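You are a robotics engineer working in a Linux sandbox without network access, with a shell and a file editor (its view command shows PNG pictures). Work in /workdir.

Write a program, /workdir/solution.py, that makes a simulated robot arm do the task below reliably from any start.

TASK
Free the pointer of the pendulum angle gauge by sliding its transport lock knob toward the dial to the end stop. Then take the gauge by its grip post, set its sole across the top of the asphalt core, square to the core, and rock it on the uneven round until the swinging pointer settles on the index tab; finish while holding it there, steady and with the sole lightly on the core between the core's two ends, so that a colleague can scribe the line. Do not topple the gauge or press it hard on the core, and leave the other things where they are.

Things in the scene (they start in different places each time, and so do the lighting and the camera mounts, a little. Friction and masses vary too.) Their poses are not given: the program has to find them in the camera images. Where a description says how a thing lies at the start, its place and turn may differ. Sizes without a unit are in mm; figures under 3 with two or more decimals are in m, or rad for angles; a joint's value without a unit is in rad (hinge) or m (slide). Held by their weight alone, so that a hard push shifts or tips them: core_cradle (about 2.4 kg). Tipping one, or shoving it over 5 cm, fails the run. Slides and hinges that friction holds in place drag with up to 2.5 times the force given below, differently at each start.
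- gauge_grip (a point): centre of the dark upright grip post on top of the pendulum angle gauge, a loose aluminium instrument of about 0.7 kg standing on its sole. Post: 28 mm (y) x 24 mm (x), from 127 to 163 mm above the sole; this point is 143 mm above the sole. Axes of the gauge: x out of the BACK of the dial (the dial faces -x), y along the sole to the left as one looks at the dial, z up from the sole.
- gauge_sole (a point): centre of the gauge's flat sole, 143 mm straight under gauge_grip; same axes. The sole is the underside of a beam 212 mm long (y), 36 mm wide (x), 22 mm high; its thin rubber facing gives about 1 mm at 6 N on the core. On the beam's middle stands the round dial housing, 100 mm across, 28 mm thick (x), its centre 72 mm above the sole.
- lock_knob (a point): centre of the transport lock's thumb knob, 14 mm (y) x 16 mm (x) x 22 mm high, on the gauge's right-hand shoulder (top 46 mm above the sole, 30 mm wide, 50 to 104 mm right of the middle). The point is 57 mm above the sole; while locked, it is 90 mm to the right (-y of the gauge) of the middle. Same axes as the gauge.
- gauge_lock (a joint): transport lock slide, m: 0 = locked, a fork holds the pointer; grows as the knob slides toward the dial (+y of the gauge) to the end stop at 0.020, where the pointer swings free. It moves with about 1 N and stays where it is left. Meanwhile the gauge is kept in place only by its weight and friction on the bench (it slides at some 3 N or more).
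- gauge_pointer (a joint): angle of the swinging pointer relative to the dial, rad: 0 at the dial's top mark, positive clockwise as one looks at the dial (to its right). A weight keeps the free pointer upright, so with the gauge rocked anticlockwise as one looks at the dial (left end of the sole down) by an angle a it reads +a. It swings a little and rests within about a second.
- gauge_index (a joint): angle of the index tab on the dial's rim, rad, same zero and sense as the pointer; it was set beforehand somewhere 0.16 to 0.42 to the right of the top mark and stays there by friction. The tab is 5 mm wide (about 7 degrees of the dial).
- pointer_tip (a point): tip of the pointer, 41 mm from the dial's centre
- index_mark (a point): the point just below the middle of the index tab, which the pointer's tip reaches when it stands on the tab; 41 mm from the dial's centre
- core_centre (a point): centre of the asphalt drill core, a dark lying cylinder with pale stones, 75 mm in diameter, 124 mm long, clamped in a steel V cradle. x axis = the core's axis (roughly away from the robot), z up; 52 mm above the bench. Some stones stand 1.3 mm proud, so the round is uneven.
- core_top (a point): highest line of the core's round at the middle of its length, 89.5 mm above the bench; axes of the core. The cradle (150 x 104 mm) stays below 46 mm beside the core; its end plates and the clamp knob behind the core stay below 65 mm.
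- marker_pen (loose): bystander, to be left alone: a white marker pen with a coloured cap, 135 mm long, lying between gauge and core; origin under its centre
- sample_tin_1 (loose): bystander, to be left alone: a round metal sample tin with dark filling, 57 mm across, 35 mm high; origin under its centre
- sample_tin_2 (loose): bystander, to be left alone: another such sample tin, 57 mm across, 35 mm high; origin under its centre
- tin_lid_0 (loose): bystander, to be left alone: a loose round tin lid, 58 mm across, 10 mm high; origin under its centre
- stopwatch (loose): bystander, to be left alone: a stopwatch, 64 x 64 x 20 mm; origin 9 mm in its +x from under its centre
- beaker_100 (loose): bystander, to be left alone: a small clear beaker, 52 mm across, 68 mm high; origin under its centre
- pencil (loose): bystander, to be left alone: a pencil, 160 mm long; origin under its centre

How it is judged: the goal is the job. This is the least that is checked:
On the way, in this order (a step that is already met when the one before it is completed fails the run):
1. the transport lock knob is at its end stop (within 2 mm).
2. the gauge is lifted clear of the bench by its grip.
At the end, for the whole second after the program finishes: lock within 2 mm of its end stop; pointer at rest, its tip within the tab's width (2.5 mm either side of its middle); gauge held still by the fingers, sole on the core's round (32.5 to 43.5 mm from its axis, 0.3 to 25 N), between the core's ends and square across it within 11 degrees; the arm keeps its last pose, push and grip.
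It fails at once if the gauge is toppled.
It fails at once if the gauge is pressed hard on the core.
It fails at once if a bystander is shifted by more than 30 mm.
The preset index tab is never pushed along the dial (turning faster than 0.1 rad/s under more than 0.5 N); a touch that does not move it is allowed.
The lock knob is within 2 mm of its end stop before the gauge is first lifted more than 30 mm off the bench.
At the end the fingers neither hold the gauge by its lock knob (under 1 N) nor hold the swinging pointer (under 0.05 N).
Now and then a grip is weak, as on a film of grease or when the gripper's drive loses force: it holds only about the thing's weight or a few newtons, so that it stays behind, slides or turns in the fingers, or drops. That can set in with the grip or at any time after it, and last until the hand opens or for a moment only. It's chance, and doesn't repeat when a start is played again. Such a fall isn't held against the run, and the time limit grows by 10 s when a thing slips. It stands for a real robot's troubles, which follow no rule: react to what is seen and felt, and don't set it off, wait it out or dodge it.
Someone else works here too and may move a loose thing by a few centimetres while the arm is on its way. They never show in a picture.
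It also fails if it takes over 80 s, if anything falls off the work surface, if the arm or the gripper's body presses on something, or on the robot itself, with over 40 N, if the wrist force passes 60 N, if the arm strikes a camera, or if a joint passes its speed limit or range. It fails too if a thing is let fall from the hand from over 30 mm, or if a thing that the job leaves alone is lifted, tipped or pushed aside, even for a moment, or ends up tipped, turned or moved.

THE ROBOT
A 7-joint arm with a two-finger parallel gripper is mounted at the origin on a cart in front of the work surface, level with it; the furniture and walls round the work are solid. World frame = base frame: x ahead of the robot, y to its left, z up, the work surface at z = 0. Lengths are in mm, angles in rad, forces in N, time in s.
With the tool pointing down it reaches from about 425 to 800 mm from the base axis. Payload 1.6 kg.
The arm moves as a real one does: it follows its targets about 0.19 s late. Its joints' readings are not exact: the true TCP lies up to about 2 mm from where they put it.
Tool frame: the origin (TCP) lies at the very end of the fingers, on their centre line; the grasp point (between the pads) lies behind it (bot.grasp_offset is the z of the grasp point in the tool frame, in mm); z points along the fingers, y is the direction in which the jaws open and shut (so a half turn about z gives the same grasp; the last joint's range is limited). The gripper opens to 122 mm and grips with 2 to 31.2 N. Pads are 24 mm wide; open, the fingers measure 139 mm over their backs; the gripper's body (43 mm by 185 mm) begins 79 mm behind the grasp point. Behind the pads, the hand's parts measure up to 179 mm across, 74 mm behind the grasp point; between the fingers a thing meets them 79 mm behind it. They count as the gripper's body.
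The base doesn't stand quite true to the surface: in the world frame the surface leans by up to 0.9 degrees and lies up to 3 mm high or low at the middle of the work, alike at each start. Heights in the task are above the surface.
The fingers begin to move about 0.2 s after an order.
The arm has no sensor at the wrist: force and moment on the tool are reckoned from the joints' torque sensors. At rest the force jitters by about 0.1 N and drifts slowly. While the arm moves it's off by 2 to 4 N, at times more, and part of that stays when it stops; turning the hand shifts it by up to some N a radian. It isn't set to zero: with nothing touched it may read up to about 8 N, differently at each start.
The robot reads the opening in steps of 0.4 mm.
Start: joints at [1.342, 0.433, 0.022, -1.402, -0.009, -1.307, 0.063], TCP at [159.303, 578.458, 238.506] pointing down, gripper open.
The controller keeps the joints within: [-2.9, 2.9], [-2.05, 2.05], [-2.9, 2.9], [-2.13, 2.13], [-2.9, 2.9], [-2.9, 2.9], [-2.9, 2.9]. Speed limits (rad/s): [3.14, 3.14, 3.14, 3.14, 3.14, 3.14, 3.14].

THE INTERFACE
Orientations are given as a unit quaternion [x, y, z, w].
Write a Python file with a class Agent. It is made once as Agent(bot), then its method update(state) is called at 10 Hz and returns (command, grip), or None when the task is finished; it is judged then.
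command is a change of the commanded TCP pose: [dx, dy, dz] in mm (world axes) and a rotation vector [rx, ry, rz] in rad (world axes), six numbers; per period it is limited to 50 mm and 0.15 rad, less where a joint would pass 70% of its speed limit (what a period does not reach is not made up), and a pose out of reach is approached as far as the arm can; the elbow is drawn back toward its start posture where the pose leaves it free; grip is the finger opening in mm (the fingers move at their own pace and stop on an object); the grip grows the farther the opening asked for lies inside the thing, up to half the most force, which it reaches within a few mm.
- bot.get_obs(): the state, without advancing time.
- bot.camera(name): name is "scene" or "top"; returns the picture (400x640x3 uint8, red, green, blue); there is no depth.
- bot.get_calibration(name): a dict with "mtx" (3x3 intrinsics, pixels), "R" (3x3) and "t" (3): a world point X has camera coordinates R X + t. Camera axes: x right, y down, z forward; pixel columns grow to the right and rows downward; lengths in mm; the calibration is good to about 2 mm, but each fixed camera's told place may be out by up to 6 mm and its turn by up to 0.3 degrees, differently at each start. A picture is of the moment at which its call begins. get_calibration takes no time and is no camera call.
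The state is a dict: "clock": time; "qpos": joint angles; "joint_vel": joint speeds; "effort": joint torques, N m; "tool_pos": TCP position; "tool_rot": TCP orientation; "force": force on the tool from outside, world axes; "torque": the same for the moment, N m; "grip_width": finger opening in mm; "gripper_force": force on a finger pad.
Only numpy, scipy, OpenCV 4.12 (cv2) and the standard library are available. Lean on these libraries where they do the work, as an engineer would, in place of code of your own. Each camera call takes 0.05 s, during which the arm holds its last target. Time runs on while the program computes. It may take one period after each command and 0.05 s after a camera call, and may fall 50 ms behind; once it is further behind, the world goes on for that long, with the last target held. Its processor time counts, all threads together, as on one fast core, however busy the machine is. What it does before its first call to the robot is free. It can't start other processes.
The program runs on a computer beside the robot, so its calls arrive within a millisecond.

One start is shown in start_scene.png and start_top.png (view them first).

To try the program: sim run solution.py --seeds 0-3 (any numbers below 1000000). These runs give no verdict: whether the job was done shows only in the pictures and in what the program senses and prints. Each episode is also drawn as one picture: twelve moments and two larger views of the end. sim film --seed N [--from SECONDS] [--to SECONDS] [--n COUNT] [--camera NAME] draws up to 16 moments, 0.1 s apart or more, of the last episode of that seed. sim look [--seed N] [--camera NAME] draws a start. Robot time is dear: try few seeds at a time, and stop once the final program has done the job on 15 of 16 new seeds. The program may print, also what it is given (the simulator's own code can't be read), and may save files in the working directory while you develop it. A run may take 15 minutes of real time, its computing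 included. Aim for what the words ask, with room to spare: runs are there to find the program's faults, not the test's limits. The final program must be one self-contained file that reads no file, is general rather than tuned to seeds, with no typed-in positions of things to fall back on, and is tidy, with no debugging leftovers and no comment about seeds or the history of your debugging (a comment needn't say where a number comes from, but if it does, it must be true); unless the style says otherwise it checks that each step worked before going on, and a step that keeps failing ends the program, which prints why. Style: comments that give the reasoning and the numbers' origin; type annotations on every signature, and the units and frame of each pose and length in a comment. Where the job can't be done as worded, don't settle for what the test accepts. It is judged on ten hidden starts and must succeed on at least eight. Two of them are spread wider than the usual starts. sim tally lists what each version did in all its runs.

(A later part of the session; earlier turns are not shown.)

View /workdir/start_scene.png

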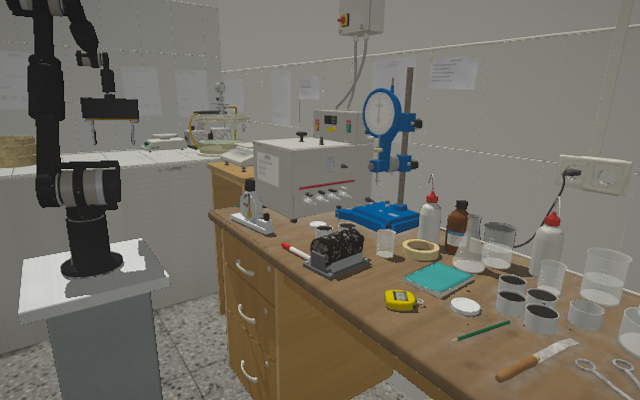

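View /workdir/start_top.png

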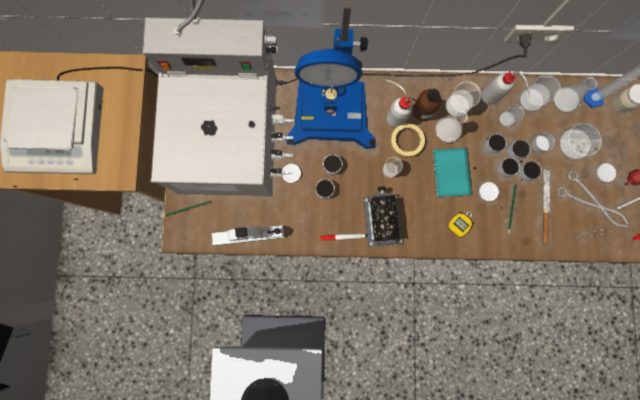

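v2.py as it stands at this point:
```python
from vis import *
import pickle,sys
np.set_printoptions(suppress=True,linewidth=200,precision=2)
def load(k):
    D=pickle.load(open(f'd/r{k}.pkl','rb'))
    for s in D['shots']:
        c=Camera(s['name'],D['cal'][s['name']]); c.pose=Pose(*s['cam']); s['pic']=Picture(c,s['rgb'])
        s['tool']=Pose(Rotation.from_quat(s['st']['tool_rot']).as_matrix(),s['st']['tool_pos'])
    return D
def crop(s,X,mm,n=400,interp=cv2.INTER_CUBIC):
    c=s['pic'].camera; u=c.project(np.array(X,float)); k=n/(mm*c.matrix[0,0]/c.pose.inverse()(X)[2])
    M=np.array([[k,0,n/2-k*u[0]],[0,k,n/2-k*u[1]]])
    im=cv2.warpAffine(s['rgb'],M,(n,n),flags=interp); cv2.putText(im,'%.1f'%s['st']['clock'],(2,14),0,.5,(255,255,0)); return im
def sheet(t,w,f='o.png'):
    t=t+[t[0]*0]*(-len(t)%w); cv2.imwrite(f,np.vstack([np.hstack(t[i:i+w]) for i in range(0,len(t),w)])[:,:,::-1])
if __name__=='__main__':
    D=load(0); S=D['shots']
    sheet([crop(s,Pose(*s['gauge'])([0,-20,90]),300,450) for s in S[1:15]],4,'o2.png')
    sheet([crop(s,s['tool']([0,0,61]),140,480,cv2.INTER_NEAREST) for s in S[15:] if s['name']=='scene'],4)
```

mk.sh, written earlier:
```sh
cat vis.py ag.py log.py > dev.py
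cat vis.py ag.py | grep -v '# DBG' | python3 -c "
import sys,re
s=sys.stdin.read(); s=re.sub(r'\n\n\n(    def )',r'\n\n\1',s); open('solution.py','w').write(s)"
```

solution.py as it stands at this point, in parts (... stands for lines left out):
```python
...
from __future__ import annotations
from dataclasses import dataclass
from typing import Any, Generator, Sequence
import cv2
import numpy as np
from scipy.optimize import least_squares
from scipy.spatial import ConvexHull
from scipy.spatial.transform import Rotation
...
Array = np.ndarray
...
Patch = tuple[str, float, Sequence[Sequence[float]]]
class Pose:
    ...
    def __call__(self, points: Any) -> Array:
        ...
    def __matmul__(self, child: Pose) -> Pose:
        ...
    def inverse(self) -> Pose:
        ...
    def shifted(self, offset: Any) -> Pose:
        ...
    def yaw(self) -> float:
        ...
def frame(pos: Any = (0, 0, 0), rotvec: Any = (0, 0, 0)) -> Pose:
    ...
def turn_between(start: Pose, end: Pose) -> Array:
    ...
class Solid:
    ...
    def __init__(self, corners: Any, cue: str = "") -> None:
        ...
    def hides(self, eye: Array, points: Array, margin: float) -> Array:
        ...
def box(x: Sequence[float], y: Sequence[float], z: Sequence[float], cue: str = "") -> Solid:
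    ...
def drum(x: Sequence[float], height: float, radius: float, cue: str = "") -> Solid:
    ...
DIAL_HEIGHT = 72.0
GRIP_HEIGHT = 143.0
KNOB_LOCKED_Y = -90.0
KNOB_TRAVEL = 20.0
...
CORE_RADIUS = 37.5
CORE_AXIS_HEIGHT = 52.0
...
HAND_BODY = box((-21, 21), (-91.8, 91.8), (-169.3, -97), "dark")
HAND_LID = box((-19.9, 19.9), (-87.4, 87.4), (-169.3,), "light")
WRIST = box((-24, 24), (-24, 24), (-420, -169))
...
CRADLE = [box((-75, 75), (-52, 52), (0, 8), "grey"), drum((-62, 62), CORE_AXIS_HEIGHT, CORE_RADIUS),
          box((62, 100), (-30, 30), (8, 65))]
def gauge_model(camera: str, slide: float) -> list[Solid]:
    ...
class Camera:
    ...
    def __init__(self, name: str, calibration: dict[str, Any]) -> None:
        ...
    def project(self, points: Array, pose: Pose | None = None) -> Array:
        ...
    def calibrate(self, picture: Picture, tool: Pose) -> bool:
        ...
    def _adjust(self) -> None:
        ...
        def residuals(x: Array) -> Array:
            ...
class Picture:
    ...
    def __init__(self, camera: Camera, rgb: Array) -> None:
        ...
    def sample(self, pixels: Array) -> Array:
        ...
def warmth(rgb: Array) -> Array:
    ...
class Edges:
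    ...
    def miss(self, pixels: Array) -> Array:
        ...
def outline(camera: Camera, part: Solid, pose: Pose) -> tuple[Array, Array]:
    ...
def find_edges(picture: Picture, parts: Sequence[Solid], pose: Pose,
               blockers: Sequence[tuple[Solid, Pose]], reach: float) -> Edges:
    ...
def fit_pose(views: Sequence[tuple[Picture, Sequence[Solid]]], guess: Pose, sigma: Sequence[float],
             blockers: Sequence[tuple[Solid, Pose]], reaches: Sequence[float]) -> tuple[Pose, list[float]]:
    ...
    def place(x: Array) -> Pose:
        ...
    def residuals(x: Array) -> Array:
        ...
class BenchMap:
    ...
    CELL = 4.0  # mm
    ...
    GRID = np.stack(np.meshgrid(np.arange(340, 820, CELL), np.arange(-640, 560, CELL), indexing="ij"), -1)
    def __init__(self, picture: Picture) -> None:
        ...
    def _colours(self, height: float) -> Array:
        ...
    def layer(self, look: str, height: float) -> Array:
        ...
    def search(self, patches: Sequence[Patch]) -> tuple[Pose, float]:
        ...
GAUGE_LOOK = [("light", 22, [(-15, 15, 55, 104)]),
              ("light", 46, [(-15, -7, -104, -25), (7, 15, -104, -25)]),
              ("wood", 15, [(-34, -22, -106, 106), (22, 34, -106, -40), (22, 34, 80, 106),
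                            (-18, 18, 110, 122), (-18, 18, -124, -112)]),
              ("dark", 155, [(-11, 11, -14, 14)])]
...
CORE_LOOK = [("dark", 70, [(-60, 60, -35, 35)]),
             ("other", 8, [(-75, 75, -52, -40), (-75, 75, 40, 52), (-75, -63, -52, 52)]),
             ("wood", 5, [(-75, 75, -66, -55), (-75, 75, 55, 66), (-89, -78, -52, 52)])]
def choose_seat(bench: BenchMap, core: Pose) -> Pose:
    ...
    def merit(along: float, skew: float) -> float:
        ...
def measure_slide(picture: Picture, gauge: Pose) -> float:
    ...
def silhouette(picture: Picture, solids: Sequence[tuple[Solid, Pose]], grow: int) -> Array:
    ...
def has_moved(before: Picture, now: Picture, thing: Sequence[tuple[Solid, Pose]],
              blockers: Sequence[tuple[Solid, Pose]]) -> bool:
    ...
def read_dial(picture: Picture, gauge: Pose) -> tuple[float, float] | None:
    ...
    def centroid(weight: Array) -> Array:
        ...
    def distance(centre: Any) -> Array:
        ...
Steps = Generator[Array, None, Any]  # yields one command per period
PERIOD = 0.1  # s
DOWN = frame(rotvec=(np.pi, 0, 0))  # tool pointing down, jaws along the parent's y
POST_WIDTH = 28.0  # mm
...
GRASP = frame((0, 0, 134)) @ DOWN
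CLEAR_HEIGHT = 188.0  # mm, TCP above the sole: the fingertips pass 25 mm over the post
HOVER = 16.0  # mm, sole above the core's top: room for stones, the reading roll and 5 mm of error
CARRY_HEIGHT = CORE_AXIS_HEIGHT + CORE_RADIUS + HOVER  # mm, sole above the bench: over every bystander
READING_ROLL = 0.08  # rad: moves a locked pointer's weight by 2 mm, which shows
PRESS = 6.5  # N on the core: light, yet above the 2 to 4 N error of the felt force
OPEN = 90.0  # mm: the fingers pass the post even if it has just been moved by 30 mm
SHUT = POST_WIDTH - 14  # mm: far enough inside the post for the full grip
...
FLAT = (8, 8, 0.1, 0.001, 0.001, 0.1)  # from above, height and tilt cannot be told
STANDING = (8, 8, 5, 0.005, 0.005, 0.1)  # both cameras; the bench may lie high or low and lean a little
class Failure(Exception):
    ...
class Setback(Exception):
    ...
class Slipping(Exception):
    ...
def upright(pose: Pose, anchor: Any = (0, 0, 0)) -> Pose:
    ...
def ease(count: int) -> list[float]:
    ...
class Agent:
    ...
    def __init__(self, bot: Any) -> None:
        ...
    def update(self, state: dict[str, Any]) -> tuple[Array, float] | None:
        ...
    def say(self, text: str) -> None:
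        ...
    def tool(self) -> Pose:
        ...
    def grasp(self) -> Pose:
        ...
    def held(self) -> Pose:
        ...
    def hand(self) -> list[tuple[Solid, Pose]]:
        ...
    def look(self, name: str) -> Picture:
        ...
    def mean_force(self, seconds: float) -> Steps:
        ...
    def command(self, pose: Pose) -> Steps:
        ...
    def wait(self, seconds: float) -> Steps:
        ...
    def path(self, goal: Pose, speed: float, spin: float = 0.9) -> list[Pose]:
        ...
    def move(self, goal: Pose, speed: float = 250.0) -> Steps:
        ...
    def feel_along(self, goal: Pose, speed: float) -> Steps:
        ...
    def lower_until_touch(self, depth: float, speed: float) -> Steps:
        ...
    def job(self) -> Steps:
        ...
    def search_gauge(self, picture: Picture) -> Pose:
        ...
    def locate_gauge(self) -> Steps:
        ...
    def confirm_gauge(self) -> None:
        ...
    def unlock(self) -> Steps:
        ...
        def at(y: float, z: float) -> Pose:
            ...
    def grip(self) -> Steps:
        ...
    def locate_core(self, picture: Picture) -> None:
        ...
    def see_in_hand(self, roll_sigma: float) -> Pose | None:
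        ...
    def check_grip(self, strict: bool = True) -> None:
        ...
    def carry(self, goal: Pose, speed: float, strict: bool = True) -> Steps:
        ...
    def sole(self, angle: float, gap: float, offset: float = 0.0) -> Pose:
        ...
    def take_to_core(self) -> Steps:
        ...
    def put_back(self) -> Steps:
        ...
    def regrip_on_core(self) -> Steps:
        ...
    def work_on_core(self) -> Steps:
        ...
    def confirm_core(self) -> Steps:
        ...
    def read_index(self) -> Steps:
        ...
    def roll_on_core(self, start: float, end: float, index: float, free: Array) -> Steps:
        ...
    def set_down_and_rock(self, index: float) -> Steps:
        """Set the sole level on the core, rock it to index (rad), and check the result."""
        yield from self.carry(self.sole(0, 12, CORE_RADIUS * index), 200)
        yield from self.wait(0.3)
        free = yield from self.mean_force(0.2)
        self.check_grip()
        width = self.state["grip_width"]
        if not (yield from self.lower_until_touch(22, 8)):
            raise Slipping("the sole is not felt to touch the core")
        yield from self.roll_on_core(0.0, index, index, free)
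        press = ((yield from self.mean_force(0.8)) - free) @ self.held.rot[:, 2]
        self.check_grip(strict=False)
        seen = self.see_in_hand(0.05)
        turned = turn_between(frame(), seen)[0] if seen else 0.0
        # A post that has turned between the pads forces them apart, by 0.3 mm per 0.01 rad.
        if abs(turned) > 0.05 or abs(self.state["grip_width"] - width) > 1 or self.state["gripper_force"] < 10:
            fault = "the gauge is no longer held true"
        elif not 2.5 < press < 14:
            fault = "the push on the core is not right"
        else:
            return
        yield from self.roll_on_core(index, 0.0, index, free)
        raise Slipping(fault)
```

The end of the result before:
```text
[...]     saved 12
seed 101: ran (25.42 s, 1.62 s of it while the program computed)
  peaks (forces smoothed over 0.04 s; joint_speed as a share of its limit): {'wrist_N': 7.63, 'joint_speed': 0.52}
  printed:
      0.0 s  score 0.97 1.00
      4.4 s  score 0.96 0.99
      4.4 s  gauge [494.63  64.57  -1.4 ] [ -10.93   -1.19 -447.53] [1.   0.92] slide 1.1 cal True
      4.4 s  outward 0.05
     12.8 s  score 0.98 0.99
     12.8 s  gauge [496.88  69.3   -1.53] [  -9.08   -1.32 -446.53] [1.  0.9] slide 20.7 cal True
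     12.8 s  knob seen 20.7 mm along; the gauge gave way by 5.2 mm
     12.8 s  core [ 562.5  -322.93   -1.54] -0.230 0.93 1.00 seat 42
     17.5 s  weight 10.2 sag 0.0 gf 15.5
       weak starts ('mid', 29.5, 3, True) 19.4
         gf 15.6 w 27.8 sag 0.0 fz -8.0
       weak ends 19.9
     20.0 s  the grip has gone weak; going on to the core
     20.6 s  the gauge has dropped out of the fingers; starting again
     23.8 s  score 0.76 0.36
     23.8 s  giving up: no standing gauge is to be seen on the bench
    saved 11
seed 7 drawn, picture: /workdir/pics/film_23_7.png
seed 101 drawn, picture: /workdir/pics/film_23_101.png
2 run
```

```bash
cd /workdir; python3 - <<'E'
from v2 import *
T=[]
for k in (12,11):
    D=load(k); S=D['shots']
    T+=[cv2.resize(s['rgb'][130:300,170:450] if s['name']=='top' else s['rgb'][140:310,170:450],None,fx=3,fy=3,interpolation=cv2.INTER_CUBIC) for s in S[-2:]]
sheet(T,2)
E
```

View /workdir/o.png

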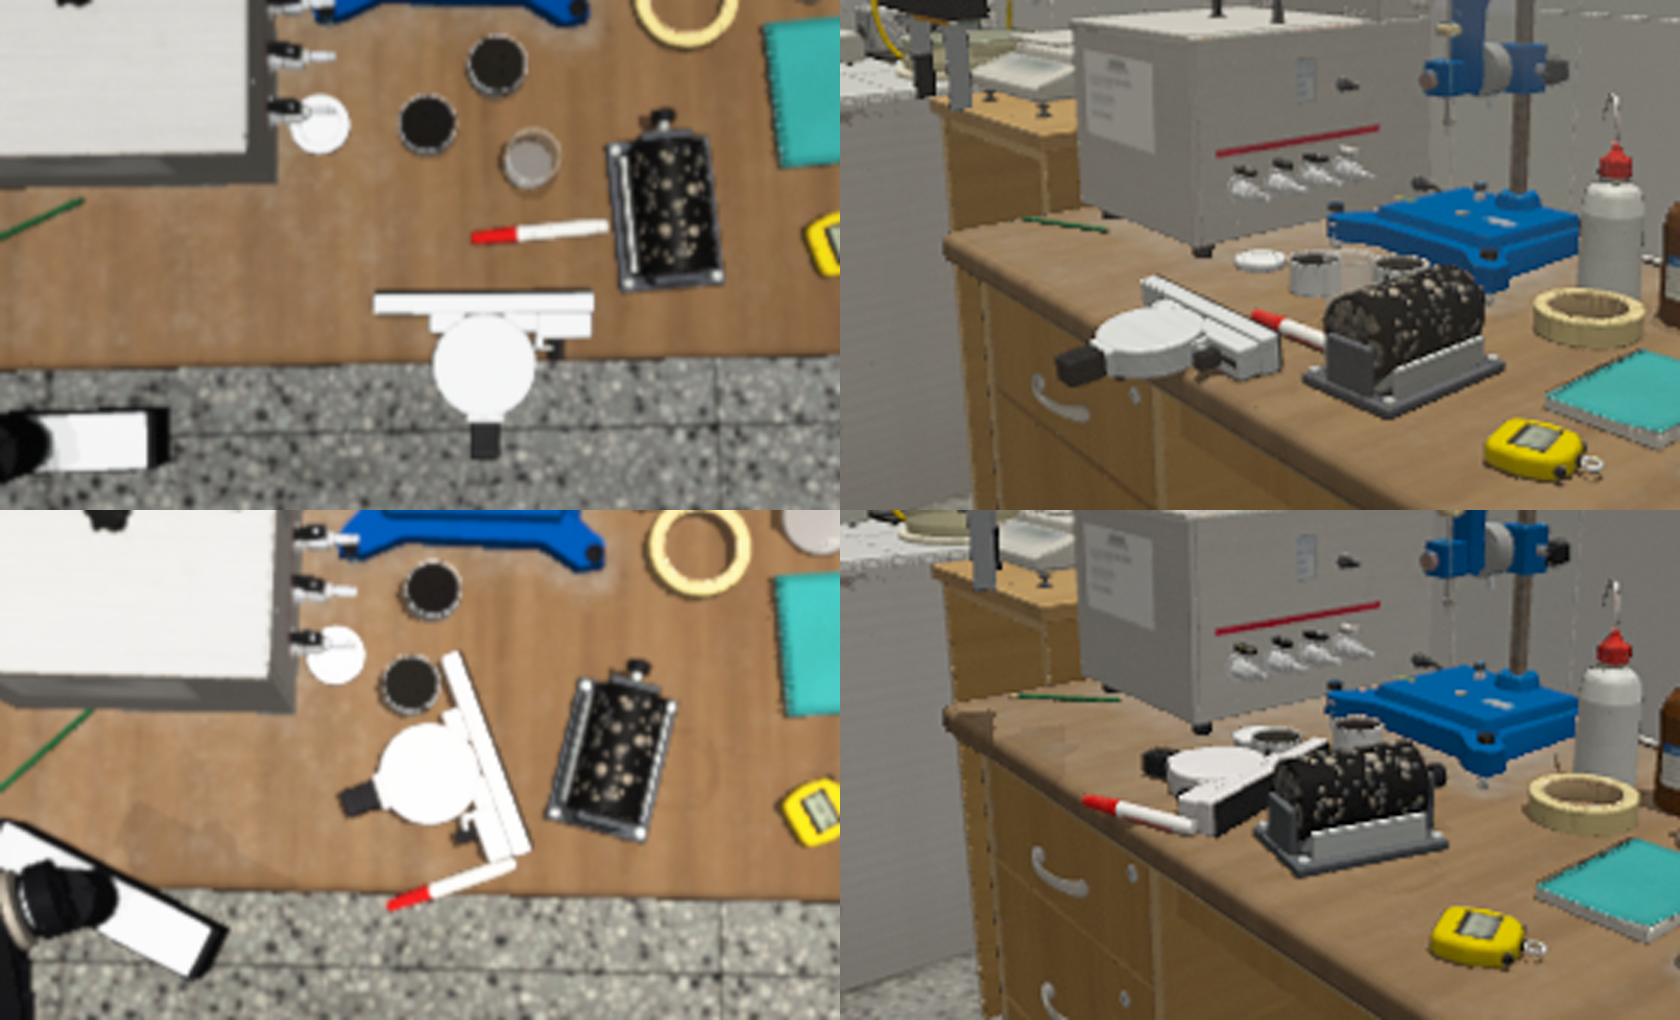

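```bash
cd /workdir; python3 - <<'E'
s=open('ag.py').read()
s=s.replace('''        else:
            return
        yield from self.roll_on_core(index, 0.0''','''        else:
            self.say(f"rocked to the tab with {press:.1f} N on the core; seen {turned:+.3f} rad off in the fingers")
            return
        yield from self.roll_on_core(index, 0.0''')
open('ag.py','w').write(s)
E
sh mk.sh; wc solution.py; awk 'length>120{print NR": "length}' solution.py; sed -n '/the job$/,$p' solution.py
```

```text
  950  6236 47647 solution.py
512: 122
# ------------------------------------------------------------------- the job

Steps = Generator[Array, None, Any]  # yields one command per period

PERIOD = 0.1  # s
DOWN = frame(rotvec=(np.pi, 0, 0))  # tool pointing down, jaws along the parent's y
POST_WIDTH = 28.0  # mm
# TCP in the gauge frame: the pads cover 29 mm of the post and end 7 mm above its foot.
# The jaws shut along the sole, so their faces, and not friction, carry the rocking moment.
GRASP = frame((0, 0, 134)) @ DOWN
CLEAR_HEIGHT = 188.0  # mm, TCP above the sole: the fingertips pass 25 mm over the post
HOVER = 16.0  # mm, sole above the core's top: room for stones, the reading roll and 5 mm of error
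CARRY_HEIGHT = CORE_AXIS_HEIGHT + CORE_RADIUS + HOVER  # mm, sole above the bench: over every bystander
READING_ROLL = 0.08  # rad: moves a locked pointer's weight by 2 mm, which shows
PRESS = 6.5  # N on the core: light, yet above the 2 to 4 N error of the felt force
OPEN = 90.0  # mm: the fingers pass the post even if it has just been moved by 30 mm
SHUT = POST_WIDTH - 14  # mm: far enough inside the post for the full grip
# How far a fit may move a pose: three mm and three rad, in the thing's own axes.
FLAT = (8, 8, 0.1, 0.001, 0.001, 0.1)  # from above, height and tilt cannot be told
STANDING = (8, 8, 5, 0.005, 0.005, 0.1)  # both cameras; the bench may lie high or low and lean a little


class Failure(Exception):
    """The job cannot go on."""


class Setback(Exception):
    """A step went wrong, but the hand is empty and the step can be tried again."""


class Slipping(Exception):
    """The gauge is not held as it should be."""


def upright(pose: Pose, anchor: Any = (0, 0, 0)) -> Pose:
    """The pose without its tilt, keeping the point anchor (mm, its own frame) in place."""
    return frame(pose(anchor), (0, 0, pose.yaw)) @ frame(-np.asarray(anchor, float))


def ease(count: int) -> list[float]:
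    """Shares of a move after each of count periods; it starts and ends at rest, and peaks at 1.5 times its mean speed."""
    return [t * t * (3 - 2 * t) for t in np.arange(1, count + 1) / count]


class Agent:
    """Runs the job as one generator that yields a command per period."""

    def __init__(self, bot: Any) -> None:
        self.bot = bot
        self.cameras = {name: Camera(name, bot.get_calibration(name)) for name in ("top", "scene")}
        self.state = bot.get_obs()
        self.target = self.tool  # commanded TCP pose, world
        self.opening = 0.0  # mm, commanded
        self.gauge = frame()  # world pose in which the gauge last stood on the bench
        self.slide = 0.0  # mm, lock knob as last seen
        self.unlocked = False
        self.survey: list[Picture] = []  # last clear pictures of the standing gauge
        self.sag = 0.0  # mm that the gauge hangs lower in the fingers than when grasped
        self.core = frame()  # world pose
        self.seat = frame()  # world frame like the core's, under the spot chosen for the sole
        self.steps = self.job()

    def update(self, state: dict[str, Any]) -> tuple[Array, float] | None:
        self.state = state
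        try:
            return next(self.steps), self.opening
        except StopIteration:
            self.say("done: holding the gauge on the core with the pointer on the tab")
        except Failure as failure:
            self.say(f"giving up: {failure}")
        return None

    def say(self, text: str) -> None:
        print(f"{self.state['clock']:5.1f} s  {text}")

    # Sensing.

    @property
    def tool(self) -> Pose:
        """Measured TCP pose, world."""
        return Pose(Rotation.from_quat(self.state["tool_rot"]).as_matrix(), np.array(self.state["tool_pos"], float))

    @property
    def grasp(self) -> Pose:
        """TCP in the frame of the held gauge."""
        return GRASP.shifted((0, 0, self.sag))

    @property
    def held(self) -> Pose:
        """World pose of the held gauge."""
        return self.tool @ self.grasp.inverse()

    def hand(self) -> list[tuple[Solid, Pose]]:
        """The hand's parts with their world pose, as things that block the view."""
        inner = self.state["grip_width"] / 2
        fingers = [box((-12, 12), (side * inner, side * (inner + 8.5)), (-97, 0)) for side in (-1, 1)]
        return [(part, self.tool) for part in [HAND_BODY, WRIST] + fingers]

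    def look(self, name: str) -> Picture:
        """A picture, with self.state brought to the same moment."""
        self.state = self.bot.get_obs()
        return Picture(self.cameras[name], self.bot.camera(name))

    def mean_force(self, seconds: float) -> Steps:
        """Hold still and return the mean force (N, world)."""
        forces = []
        for _ in range(round(seconds / PERIOD)):
            yield from self.command(self.target)
            forces.append(self.state["force"])
        return np.mean(forces, axis=0)

    # Motion.

    def command(self, pose: Pose) -> Steps:
        """Command the TCP pose (world) for one period."""
        step = np.r_[pose.pos - self.target.pos, turn_between(self.target, pose)]
        self.target = pose
        yield step

    def wait(self, seconds: float) -> Steps:
        for _ in range(round(seconds / PERIOD)):
            yield from self.command(self.target)

    def path(self, goal: Pose, speed: float, spin: float = 0.9) -> list[Pose]:
        """TCP poses (world), one per period, easing to goal; speed (mm/s) and spin (rad/s) are peaks."""
        start = self.target
        shift, turn = goal.pos - start.pos, turn_between(start, goal)
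        seconds = 1.5 * max(np.linalg.norm(shift) / speed, np.linalg.norm(turn) / spin)
        eased = ease(max(4, int(np.ceil(seconds / PERIOD))))
        return [Pose(frame(rotvec=s * turn).rot @ start.rot, start.pos + s * shift) for s in eased]

    def move(self, goal: Pose, speed: float = 250.0) -> Steps:
        """Move the TCP to goal (world) through free space."""
        for pose in self.path(goal, speed):
            yield from self.command(pose)

    def feel_along(self, goal: Pose, speed: float) -> Steps:
        """Move the empty hand to goal (world) close to things; back off if it meets one."""
        start, rest = self.target, np.array(self.state["force"])
        for pose in self.path(goal, speed):
            yield from self.command(pose)
            # Well above the 4 N error in motion plus the 6 N or so at which the gauge slides.
            if np.linalg.norm(self.state["force"] - rest) > 14:
                yield from self.move(start, 150)
                raise Setback("the hand met something")

    def lower_until_touch(self, depth: float, speed: float) -> Steps:
        """Lower the held gauge by up to depth (mm) at speed (mm/s); return whether it touched."""
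        forces = [self.state["force"][2]] * 3
        for _ in range(int(depth / speed / PERIOD)):
            yield from self.command(self.target.shifted((0, 0, -speed * PERIOD)))
            if self.state["force"][2] - np.median(forces) > 3.0:
                # The arm follows late: stop where it is, not where it was told to be.
                yield from self.command(self.target.shifted((0, 0, 0.15 * speed)))
                return True
            forces.append(self.state["force"][2])
        return False

    # The steps.

    def job(self) -> Steps:
        """The whole job; after a setback it starts again from looking at the gauge."""
        self.gauge = self.search_gauge(self.look("top"))
        reason = ""
        for _ in range(5):
            try:
                yield from self.locate_gauge()
                if not self.unlocked or self.slide < KNOB_TRAVEL - 4:
                    yield from self.unlock()
                self.locate_core(self.survey[0])
                yield from self.grip()
                yield from self.take_to_core()
                yield from self.work_on_core()
                return
            except Setback as setback:
                reason = str(setback)
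                self.say(f"{reason}; starting again")
                rise = max(self.gauge.pos[2] + CLEAR_HEIGHT - self.target.pos[2], 0)
                yield from self.move(self.target.shifted((0, 0, rise)))
        raise Failure(f"{reason}, and five attempts are used up")

    def search_gauge(self, picture: Picture) -> Pose:
        """World pose of the standing gauge from the top picture alone."""
        rough, score = BenchMap(picture).search(GAUGE_LOOK)
        pose, (share,) = fit_pose([(picture, gauge_model("top", self.slide))], rough, FLAT, self.hand(), (2, 0))
        if score < 0.5 or share < 0.45:
            raise Failure("no standing gauge is to be seen on the bench")
        return pose

    def locate_gauge(self) -> Steps:
        """Hold the hand in front of the gauge, calibrate both cameras on it and measure the gauge."""
        for _ in range(3):
            yield from self.move(upright(self.gauge) @ frame((-95, 0, CLEAR_HEIGHT + 10)) @ DOWN, 350)
            yield from self.wait(0.6 if self.survey else 1.0)
            if np.linalg.norm(self.tool.pos - self.target.pos) > 3:
                # Commands are relative, and the arm starts some mm off its own target. At rest it is on it.
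                self.target = self.tool
            self.survey = [self.look(name) for name in self.cameras]
            calibrated = all([picture.camera.calibrate(picture, self.tool) for picture in self.survey])
            expected = self.gauge
            self.gauge, shares = fit_pose([(p, gauge_model(p.camera.name, self.slide)) for p in self.survey],
                                          self.search_gauge(self.survey[0]), STANDING, self.hand(), (2.5, 1, 0))
            self.slide = measure_slide(self.survey[0], self.gauge)
            # A gauge that has come toward the robot may lie partly under the hand.
            if calibrated and min(shares) > 0.6 and (expected.inverse() @ self.gauge).pos[0] > -30:
                return
        raise Failure("the cameras give no clear view of the hand and the gauge")

    def confirm_gauge(self) -> None:
        """Make sure that nobody has moved the gauge since it was measured."""
        parts = [(part, self.gauge) for part in gauge_model("scene", self.slide)]
        if any(has_moved(before, self.look(before.camera.name), parts, self.hand()) for before in self.survey):
            raise Setback("the gauge has been moved")

    def unlock(self) -> Steps:
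        """Push the knob to its stop with the back of the shut fingers."""
        start = upright(self.gauge, (0, KNOB_LOCKED_Y, 57))

        # The knob's face is 7 mm from its centre and the leaning finger's back 8 mm from the TCP.
        touch = KNOB_LOCKED_Y - 7 - 8

        def at(y: float, z: float) -> Pose:
            """World pose for a TCP at y, z (mm, gauge frame), leaning so that the body clears the post."""
            return start @ frame((0, y, z + 8 * outward), (0, outward, 0)) @ frame(rotvec=(0.35, 0, 0)) @ DOWN

        # The wrist, 340 mm behind the TCP, cannot come nearer to the base axis than about 425 mm.
        # Where the lean would bring it there, the hand also leans away from the robot.
        for outward in np.arange(0, 0.31, 0.05):
            if min(np.linalg.norm(at(y, 60)((0, 0, -340))[:2]) for y in (touch - 28, touch + 25)) > 430:
                break
        self.opening = 0.0
        yield from self.move(at(touch - 28, CLEAR_HEIGHT))
        self.confirm_gauge()
        yield from self.feel_along(at(touch - 28, 73), 180)
        yield from self.wait(0.3)
        self.confirm_gauge()
        # The finger sinks from 63 to 55 mm down the knob's face as it pushes. Its friction then
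        # loads the gauge; a rising finger would unload it, and it would slide before the knob.
        # The stop is too soft to feel in motion, so the push ends 5 mm past it.
        yield from self.feel_along(at(touch + KNOB_TRAVEL + 5, 54), 35)
        yield from self.wait(0.4)
        yield from self.move(at(touch, 60), 100)
        yield from self.move(at(touch - 5, CLEAR_HEIGHT))
        self.slide = KNOB_TRAVEL
        self.opening = OPEN
        before = self.gauge
        yield from self.locate_gauge()
        nudge = (before.inverse() @ self.gauge).pos[1]
        self.say(f"knob seen {self.slide:.1f} mm along; the gauge gave way by {nudge:.1f} mm")
        # The picture gives the knob to about 3 mm; the gauge giving way shows that the stop was met.
        self.unlocked = self.slide > KNOB_TRAVEL - 4 and nudge > 1
        if not self.unlocked:
            raise Setback("the knob is not at its stop")

    def grip(self) -> Steps:
        """Shut the fingers on the post."""
        grasp = upright(self.gauge, (0, 0, GRIP_HEIGHT)) @ GRASP
        self.opening = OPEN
        yield from self.move(grasp.shifted((0, 0, CLEAR_HEIGHT - GRASP.pos[2])))
        self.confirm_gauge()
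        yield from self.feel_along(grasp, 100)
        yield from self.wait(0.4)
        self.confirm_gauge()
        self.opening = SHUT
        yield from self.wait(0.8)
        self.sag = 0.0
        if abs(self.state["grip_width"] - POST_WIDTH) > 2.5:
            self.opening = OPEN
            yield from self.wait(0.6)
            raise Setback("the fingers did not shut on the post")

    def locate_core(self, picture: Picture) -> None:
        """Find the core in a top picture and choose the sole's seat on it."""
        rough, score = BenchMap(picture).search(CORE_LOOK)
        rough = rough.shifted((0, 0, self.gauge.pos[2]))  # the bench's height, as measured at the gauge
        pose, (share,) = fit_pose([(picture, CRADLE)], rough, FLAT, [], (3, 1, 0))
        if score < 0.5 or share < 0.5:
            raise Failure("the core is not to be seen")
        self.core = upright(pose)
        self.seat = choose_seat(BenchMap(self.survey[0]), self.core)

    def see_in_hand(self, roll_sigma: float) -> Pose | None:
        """The gauge as seen, in the frame it is thought to have; None if it isn't seen clearly.

        It may have slid along the post, and turned about its x by some roll_sigma (rad).
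        """
        pose, (share,) = fit_pose([(self.look("scene"), gauge_model("scene", KNOB_TRAVEL))], self.held,
                                  (0.5, 0.5, 6, roll_sigma, 0.002, 0.002), self.hand(), (6, 0))
        return self.held.inverse() @ pose if share > 0.5 else None

    def check_grip(self, strict: bool = True) -> None:
        """Follow the gauge's sag; raise if it is gone or, when strict, if it is held badly."""
        if self.state["grip_width"] < POST_WIDTH - 4:
            self.opening = OPEN
            raise Setback("the gauge has dropped out of the fingers")
        seen = self.see_in_hand(0.002)
        if seen:
            self.sag = max(self.sag - seen.pos[2] / 2, 0.0)  # averaged: single pictures scatter by 2 mm
        if strict and self.state["gripper_force"] < 10:  # a sound grip reads 15.6 N
            raise Slipping("the grip has gone weak")
        if strict and self.sag > 6:
            raise Slipping("the gauge has slid in the fingers")

    def carry(self, goal: Pose, speed: float, strict: bool = True) -> Steps:
        """Move the held gauge to goal (world), watching the grip; a picture stretches each step by half."""
        for pose in self.path(goal @ self.grasp, 1.5 * speed, 1.3):
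            yield from self.command(pose)
            self.check_grip(strict)

    def sole(self, angle: float, gap: float, offset: float = 0.0) -> Pose:
        """World pose of the gauge rocked left end down by angle (rad), gap (mm) off the round at the seat.

        The sole's centre lies offset (mm) to the left of where the sole touches.
        """
        return self.seat @ frame((0, 0, CORE_AXIS_HEIGHT), (-angle, 0, 0)) @ frame((0, offset, CORE_RADIUS + gap))

    def take_to_core(self) -> Steps:
        """Lift the gauge and carry it over the seat; if it slips, make for the nearer support."""
        home = upright(self.gauge)
        try:
            rest = yield from self.mean_force(0.2)
            yield from self.move(self.target.shifted((0, 0, 12)), 40)
            yield from self.wait(0.2)
            load = rest - (yield from self.mean_force(0.2))
            self.check_grip()
            if load[2] < 4:  # the gauge weighs about 7 N
                raise Slipping("the gauge stays behind")
            yield from self.carry(home.shifted((0, 0, CARRY_HEIGHT)), 200)
            yield from self.carry(self.sole(0, HOVER), 330)
        except Slipping as slip:
            if np.linalg.norm(self.target.pos - home.pos) < np.linalg.norm(self.target.pos - self.seat.pos):
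                yield from self.put_back()
                raise Setback(str(slip)) from slip
            self.say(f"{slip}; going on to the core")
            self.check_grip(strict=False)
            yield from self.move(self.target.shifted((0, 0, self.sag)))  # so that the sole clears the core
            yield from self.carry(self.sole(0, HOVER), 330, strict=False)
            yield from self.regrip_on_core()

    def put_back(self) -> Steps:
        """Stand the gauge where it was taken from and let go."""
        home = upright(self.gauge, (0, 0, GRIP_HEIGHT))
        if np.linalg.norm((home.pos - self.target.pos)[:2]) > 10:
            yield from self.carry(home.shifted((0, 0, CARRY_HEIGHT)), 330, strict=False)
        if self.held.pos[2] > home.pos[2] + 10:
            yield from self.carry(home.shifted((0, 0, 10)), 200, strict=False)
        yield from self.wait(0.2)
        yield from self.lower_until_touch(self.target.pos[2] - (home @ GRASP).pos[2] + 2, 15)
        self.opening = OPEN
        yield from self.wait(0.7)

    def regrip_on_core(self) -> Steps:
        """Let the core bear the level gauge and take a fresh grip.

        Square across the core it can only tip along its sole, and that way the barely opened
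        fingers cage the post. It may rest on the core already, so it is turned on the spot.
        """
        here = self.target @ self.grasp.inverse()
        yield from self.move(Pose(self.seat.rot, here.pos) @ self.grasp)
        yield from self.wait(0.2)
        height = (self.sole(0, 2) @ GRASP).pos[2]  # the stones hold the sole some 2 mm off the round
        yield from self.lower_until_touch(self.target.pos[2] - height, 12)
        self.opening = POST_WIDTH + 14
        yield from self.wait(0.4)
        yield from self.move(self.target.shifted((0, 0, height - self.target.pos[2])), 80)
        yield from self.wait(0.3)
        self.opening = SHUT
        yield from self.wait(0.5)
        self.sag = 0.0
        yield from self.move(self.target.shifted((0, 0, HOVER - 2)), 60)

    def work_on_core(self) -> Steps:
        """From hovering over the seat: read the tab, set the sole down and rock it to the tab."""
        reason = ""
        for _ in range(3):
            try:
                yield from self.confirm_core()
                index = yield from self.read_index()
                yield from self.set_down_and_rock(index)
                return
            except Slipping as slip:
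                reason = str(slip)
                self.say(f"{reason}; taking a fresh grip")
                yield from self.regrip_on_core()
        raise Failure(f"{reason}, three times over")

    def confirm_core(self) -> Steps:
        """If somebody has moved the core, step aside to see it from above and come back over it."""
        picture = self.look("scene")
        gauge = [(part, self.held) for part in gauge_model("scene", KNOB_TRAVEL)]
        if has_moved(self.survey[1], picture, [(part, self.core) for part in CRADLE], self.hand() + gauge):
            self.say("the core has been moved")
            yield from self.carry(upright(self.gauge).shifted((0, 0, CARRY_HEIGHT)), 330, strict=False)
            self.survey = [self.look(name) for name in self.cameras]
            self.locate_core(self.survey[0])
            yield from self.carry(self.sole(0, HOVER), 330, strict=False)

    def read_index(self) -> Steps:
        """Show the dial to the scene camera; return the hand's roll (rad) that puts the pointer on the tab.

        Square across the core the dial is seen too slantwise to read, so it is read beforehand.
        """
        spot = self.sole(0, HOVER).pos
        sight = spot - self.cameras["scene"].pose.pos
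        facing = frame(spot, (0, 0, np.arctan2(sight[1], sight[0]))) @ frame(rotvec=(-READING_ROLL, 0, 0))
        yield from self.carry(facing, 200)
        yield from self.wait(0.5)
        readings = []
        for _ in range(12):
            # Creeping sideways puts the tab on different pixels in each picture.
            yield from self.command(self.target.shifted(0.5 * facing.rot[:, 1]))
            picture = self.look("scene")
            reading = read_dial(picture, self.held)
            if reading:
                readings.append((reading[0], reading[1] - np.arcsin(self.held.rot[2, 1])))
            if len(readings) == 5:
                break
        else:
            raise Slipping("the dial cannot be read")
        pointer, index = np.median(readings, axis=0)
        if pointer < -0.65 * READING_ROLL:
            self.unlocked = False
            yield from self.put_back()
            raise Setback("the pointer does not swing")
        if not 0.11 < index < 0.47:  # it is set between 0.16 and 0.42
            raise Slipping("the tab is not where it can be")
        picture.camera.calibrate(picture, self.tool)
        self.say(f"the index tab stands at {index:.3f} rad")
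        return float(index)

    def roll_on_core(self, start: float, end: float, index: float, free: Array) -> Steps:
        """Roll the sole on the round from start to end (rad), keeping the light push on it.

        free is the force (N, world) felt with the gauge in the air. The sole rolls without sliding,
        and its centre comes onto the round at the angle index.
        """
        eased = ease(max(int(abs(end - start) / 0.01), 1))  # 0.1 rad/s on average
        shares = [0.0] * 4 + eased + [1.0] * 50
        axis = self.seat((0, 0, CORE_AXIS_HEIGHT))
        trim, calm = 0.0, 0
        for share in shares:
            angle = start + share * (end - start)
            normal = self.held.rot[:, 2]
            excess = (self.state["force"] - free) @ normal - PRESS
            calm = calm + 1 if share == 1 and abs(excess) < 1.5 else 0
            if calm > 10:
                return
            # The arm's servo integrates its position error into force, some 6 N/s per mm. So the
            # target leads the measured gap in proportion to the force error; the slow trim (mm)
            # takes up any offset between the target as reckoned here and the arm's own.
            trim = np.clip(trim + 0.015 * excess, -2.5, 2.5)
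            gap = (self.held.pos - axis) @ normal - CORE_RADIUS + np.clip(0.25 * excess, -1.5, 2.0) + trim
            gap = max(gap, -10.0)  # a weak grip must not let the fingers slide down onto the dial
            yield from self.command(self.sole(angle, gap, CORE_RADIUS * (index - angle)) @ self.grasp)

    def set_down_and_rock(self, index: float) -> Steps:
        """Set the sole level on the core, rock it to index (rad), and check the result."""
        yield from self.carry(self.sole(0, 12, CORE_RADIUS * index), 200)
        yield from self.wait(0.3)
        free = yield from self.mean_force(0.2)
        self.check_grip()
        width = self.state["grip_width"]
        if not (yield from self.lower_until_touch(22, 8)):
            raise Slipping("the sole is not felt to touch the core")
        yield from self.roll_on_core(0.0, index, index, free)
        press = ((yield from self.mean_force(0.8)) - free) @ self.held.rot[:, 2]
        self.check_grip(strict=False)
        seen = self.see_in_hand(0.05)
        turned = turn_between(frame(), seen)[0] if seen else 0.0
        # A post that has turned between the pads forces them apart, by 0.3 mm per 0.01 rad.
        if abs(turned) > 0.05 or abs(self.state["grip_width"] - width) > 1 or self.state["gripper_force"] < 10:
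            fault = "the gauge is no longer held true"
        elif not 2.5 < press < 14:
            fault = "the push on the core is not right"
        else:
            self.say(f"rocked to the tab with {press:.1f} N on the core; seen {turned:+.3f} rad off in the fingers")
            return
        yield from self.roll_on_core(index, 0.0, index, free)
        raise Slipping(fault)
```

```bash
cd /workdir; python3 - <<'E'
s=open('ag.py').read()
s=s.replace('''    def take_to_core(self)''','''    def lane(self, y: float) -> Pose:
        """World pose of the carried gauge at world y (mm), as far ahead and as turned as it stood.

        Tall apparatus stands close behind the gauge, so it travels sideways along this lane
        and only goes ahead or turns once it is abreast of the core.
        """
        home = upright(self.gauge)
        return home.shifted((0, y - home.pos[1], CARRY_HEIGHT))

    def take_to_core(self)''')
s=s.replace('''        home = upright(self.gauge)
        try:''','''        home = self.gauge.pos
        route = [self.lane(self.seat.pos[1]), self.sole(0, HOVER)]
        try:''')
s=s.replace('''            yield from self.carry(home.shifted((0, 0, CARRY_HEIGHT)), 200)
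            yield from self.carry(self.sole(0, HOVER), 330)
''','''            yield from self.carry(self.lane(home[1]), 200)
            while route:
                yield from self.carry(route[0], 320)
                route.pop(0)
''').replace("self.target.pos - home.pos) < np","self.target.pos - home) < np")
s=s.replace('''            yield from self.carry(self.sole(0, HOVER), 330, strict=False)
            yield from self.regrip_on_core()
''','''            for goal in route:
                yield from self.carry(goal, 320, strict=False)
            yield from self.regrip_on_core()
''')
s=s.replace('''            yield from self.carry(home.shifted((0, 0, CARRY_HEIGHT)), 330, strict=False)
        if self.held''','''            for y in (self.target.pos[1], home.pos[1]):
                yield from self.carry(self.lane(y), 320, strict=False)
        if self.held''')
s=s.replace('''            yield from self.carry(upright(self.gauge).shifted((0, 0, CARRY_HEIGHT)), 330, strict=False)
''','''            for y in (self.seat.pos[1], self.gauge.pos[1]):
                yield from self.carry(self.lane(y), 320, strict=False)
''').replace('''            yield from self.carry(self.sole(0, HOVER), 330, strict=False)
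''','''            for goal in (self.lane(self.seat.pos[1]), self.sole(0, HOVER)):
                yield from self.carry(goal, 320, strict=False)
''')
s=s.replace("HOVER = 16.0  # mm, sole above the core's top: room for stones, the reading roll and 5 mm of error","HOVER = 19.0  # mm, sole above the core's top: room for stones, the reading roll and the bench's lean")
s=s.replace("self.sole(0, 12, CORE","self.sole(0, 13, CORE").replace("lower_until_touch(22, 8)","lower_until_touch(23, 8)")
s=s.replace("Shares of a move after each of count periods; it starts and ends at rest, and peaks at 1.5 times its mean speed.","Shares of a move after each of count periods: from rest to rest, peaking at 1.5 times the mean speed.")
s=s.replace('''(0, KNOB_LOCKED_Y, 57))

        # The knob's''','''(0, KNOB_LOCKED_Y, 57))
        # The knob's''')
s=s.replace('''"""Move the held gauge to goal (world), watching the grip; a picture stretches each step by half."""
''','''"""Move the held gauge to goal (world) at up to speed (mm/s), watching the grip."""
        # A picture stretches each step to 1.5 periods; 320 mm/s then stays under the 50 mm step limit.
''')
s=s.replace("    def wait(self, seconds: float) -> Steps:\n",'    def wait(self, seconds: float) -> Steps:\n        """Hold the target."""\n')
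open('ag.py','w').write(s)
E
sh mk.sh; grep -n "DBG\|seed\|trace" solution.py; sim run solution.py --seeds 200-203
```

```text
seed 200: ran (32.33 s, 1.28 s of it while the program computed)
  peaks (forces smoothed over 0.04 s; joint_speed as a share of its limit): {'wrist_N': 8.86, 'joint_speed': 0.45}
  printed:
     12.3 s  knob seen 20.6 mm along; the gauge gave way by 4.1 mm
     23.6 s  the index tab stands at 0.167 rad
     31.0 s  rocked to the tab with 6.6 N on the core; seen -0.011 rad off in the fingers
     31.0 s  done: holding the gauge on the core with the pointer on the tab
seed 201: ran (34.68 s, 1.27 s of it while the program computed)
  peaks (forces smoothed over 0.04 s; joint_speed as a share of its limit): {'wrist_N': 8.11, 'joint_speed': 0.34}
  printed:
     12.8 s  knob seen 20.6 mm along; the gauge gave way by 5.9 mm
     23.5 s  the index tab stands at 0.402 rad
     33.3 s  rocked to the tab with 5.0 N on the core; seen +0.014 rad off in the fingers
     33.3 s  done: holding the gauge on the core with the pointer on the tab
seed 202: ran (32.09 s, 1.24 s of it while the program computed)
  peaks (forces smoothed over 0.04 s; joint_speed as a share of its limit): {'wrist_N': 7.06, 'joint_speed': 0.47}
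  printed:
     12.2 s  knob seen 20.2 mm along; the gauge gave way by 5.9 mm
     23.0 s  the index tab stands at 0.208 rad
     30.7 s  rocked to the tab with 6.3 N on the core; seen -0.018 rad off in the fingers
     30.7 s  done: holding the gauge on the core with the pointer on the tab
seed 203: ran (42.83 s, 1.68 s of it while the program computed)
  peaks (forces smoothed over 0.04 s; joint_speed as a share of its limit): {'wrist_N': 7.4, 'joint_speed': 0.45}; upsets: ['angle_gauge was moved 23 mm at 6.4 s']
  printed:
      7.0 s  the gauge has been moved; starting again
     17.5 s  knob seen 21.5 mm along; the gauge gave way by 4.3 mm
     28.6 s  the index tab stands at 0.340 rad
     41.5 s  rocked to the tab with 6.6 N on the core; seen -0.003 rad off in the fingers
     41.5 s  done: holding the gauge on the core with the pointer on the tab
seed 200 drawn, picture: /workdir/pics/film_27_200.png
seed 201 drawn, picture: /workdir/pics/film_27_201.png
seed 202 drawn, picture: /workdir/pics/film_27_202.png
seed 203 drawn, picture: /workdir/pics/film_27_203.png
4 run
```

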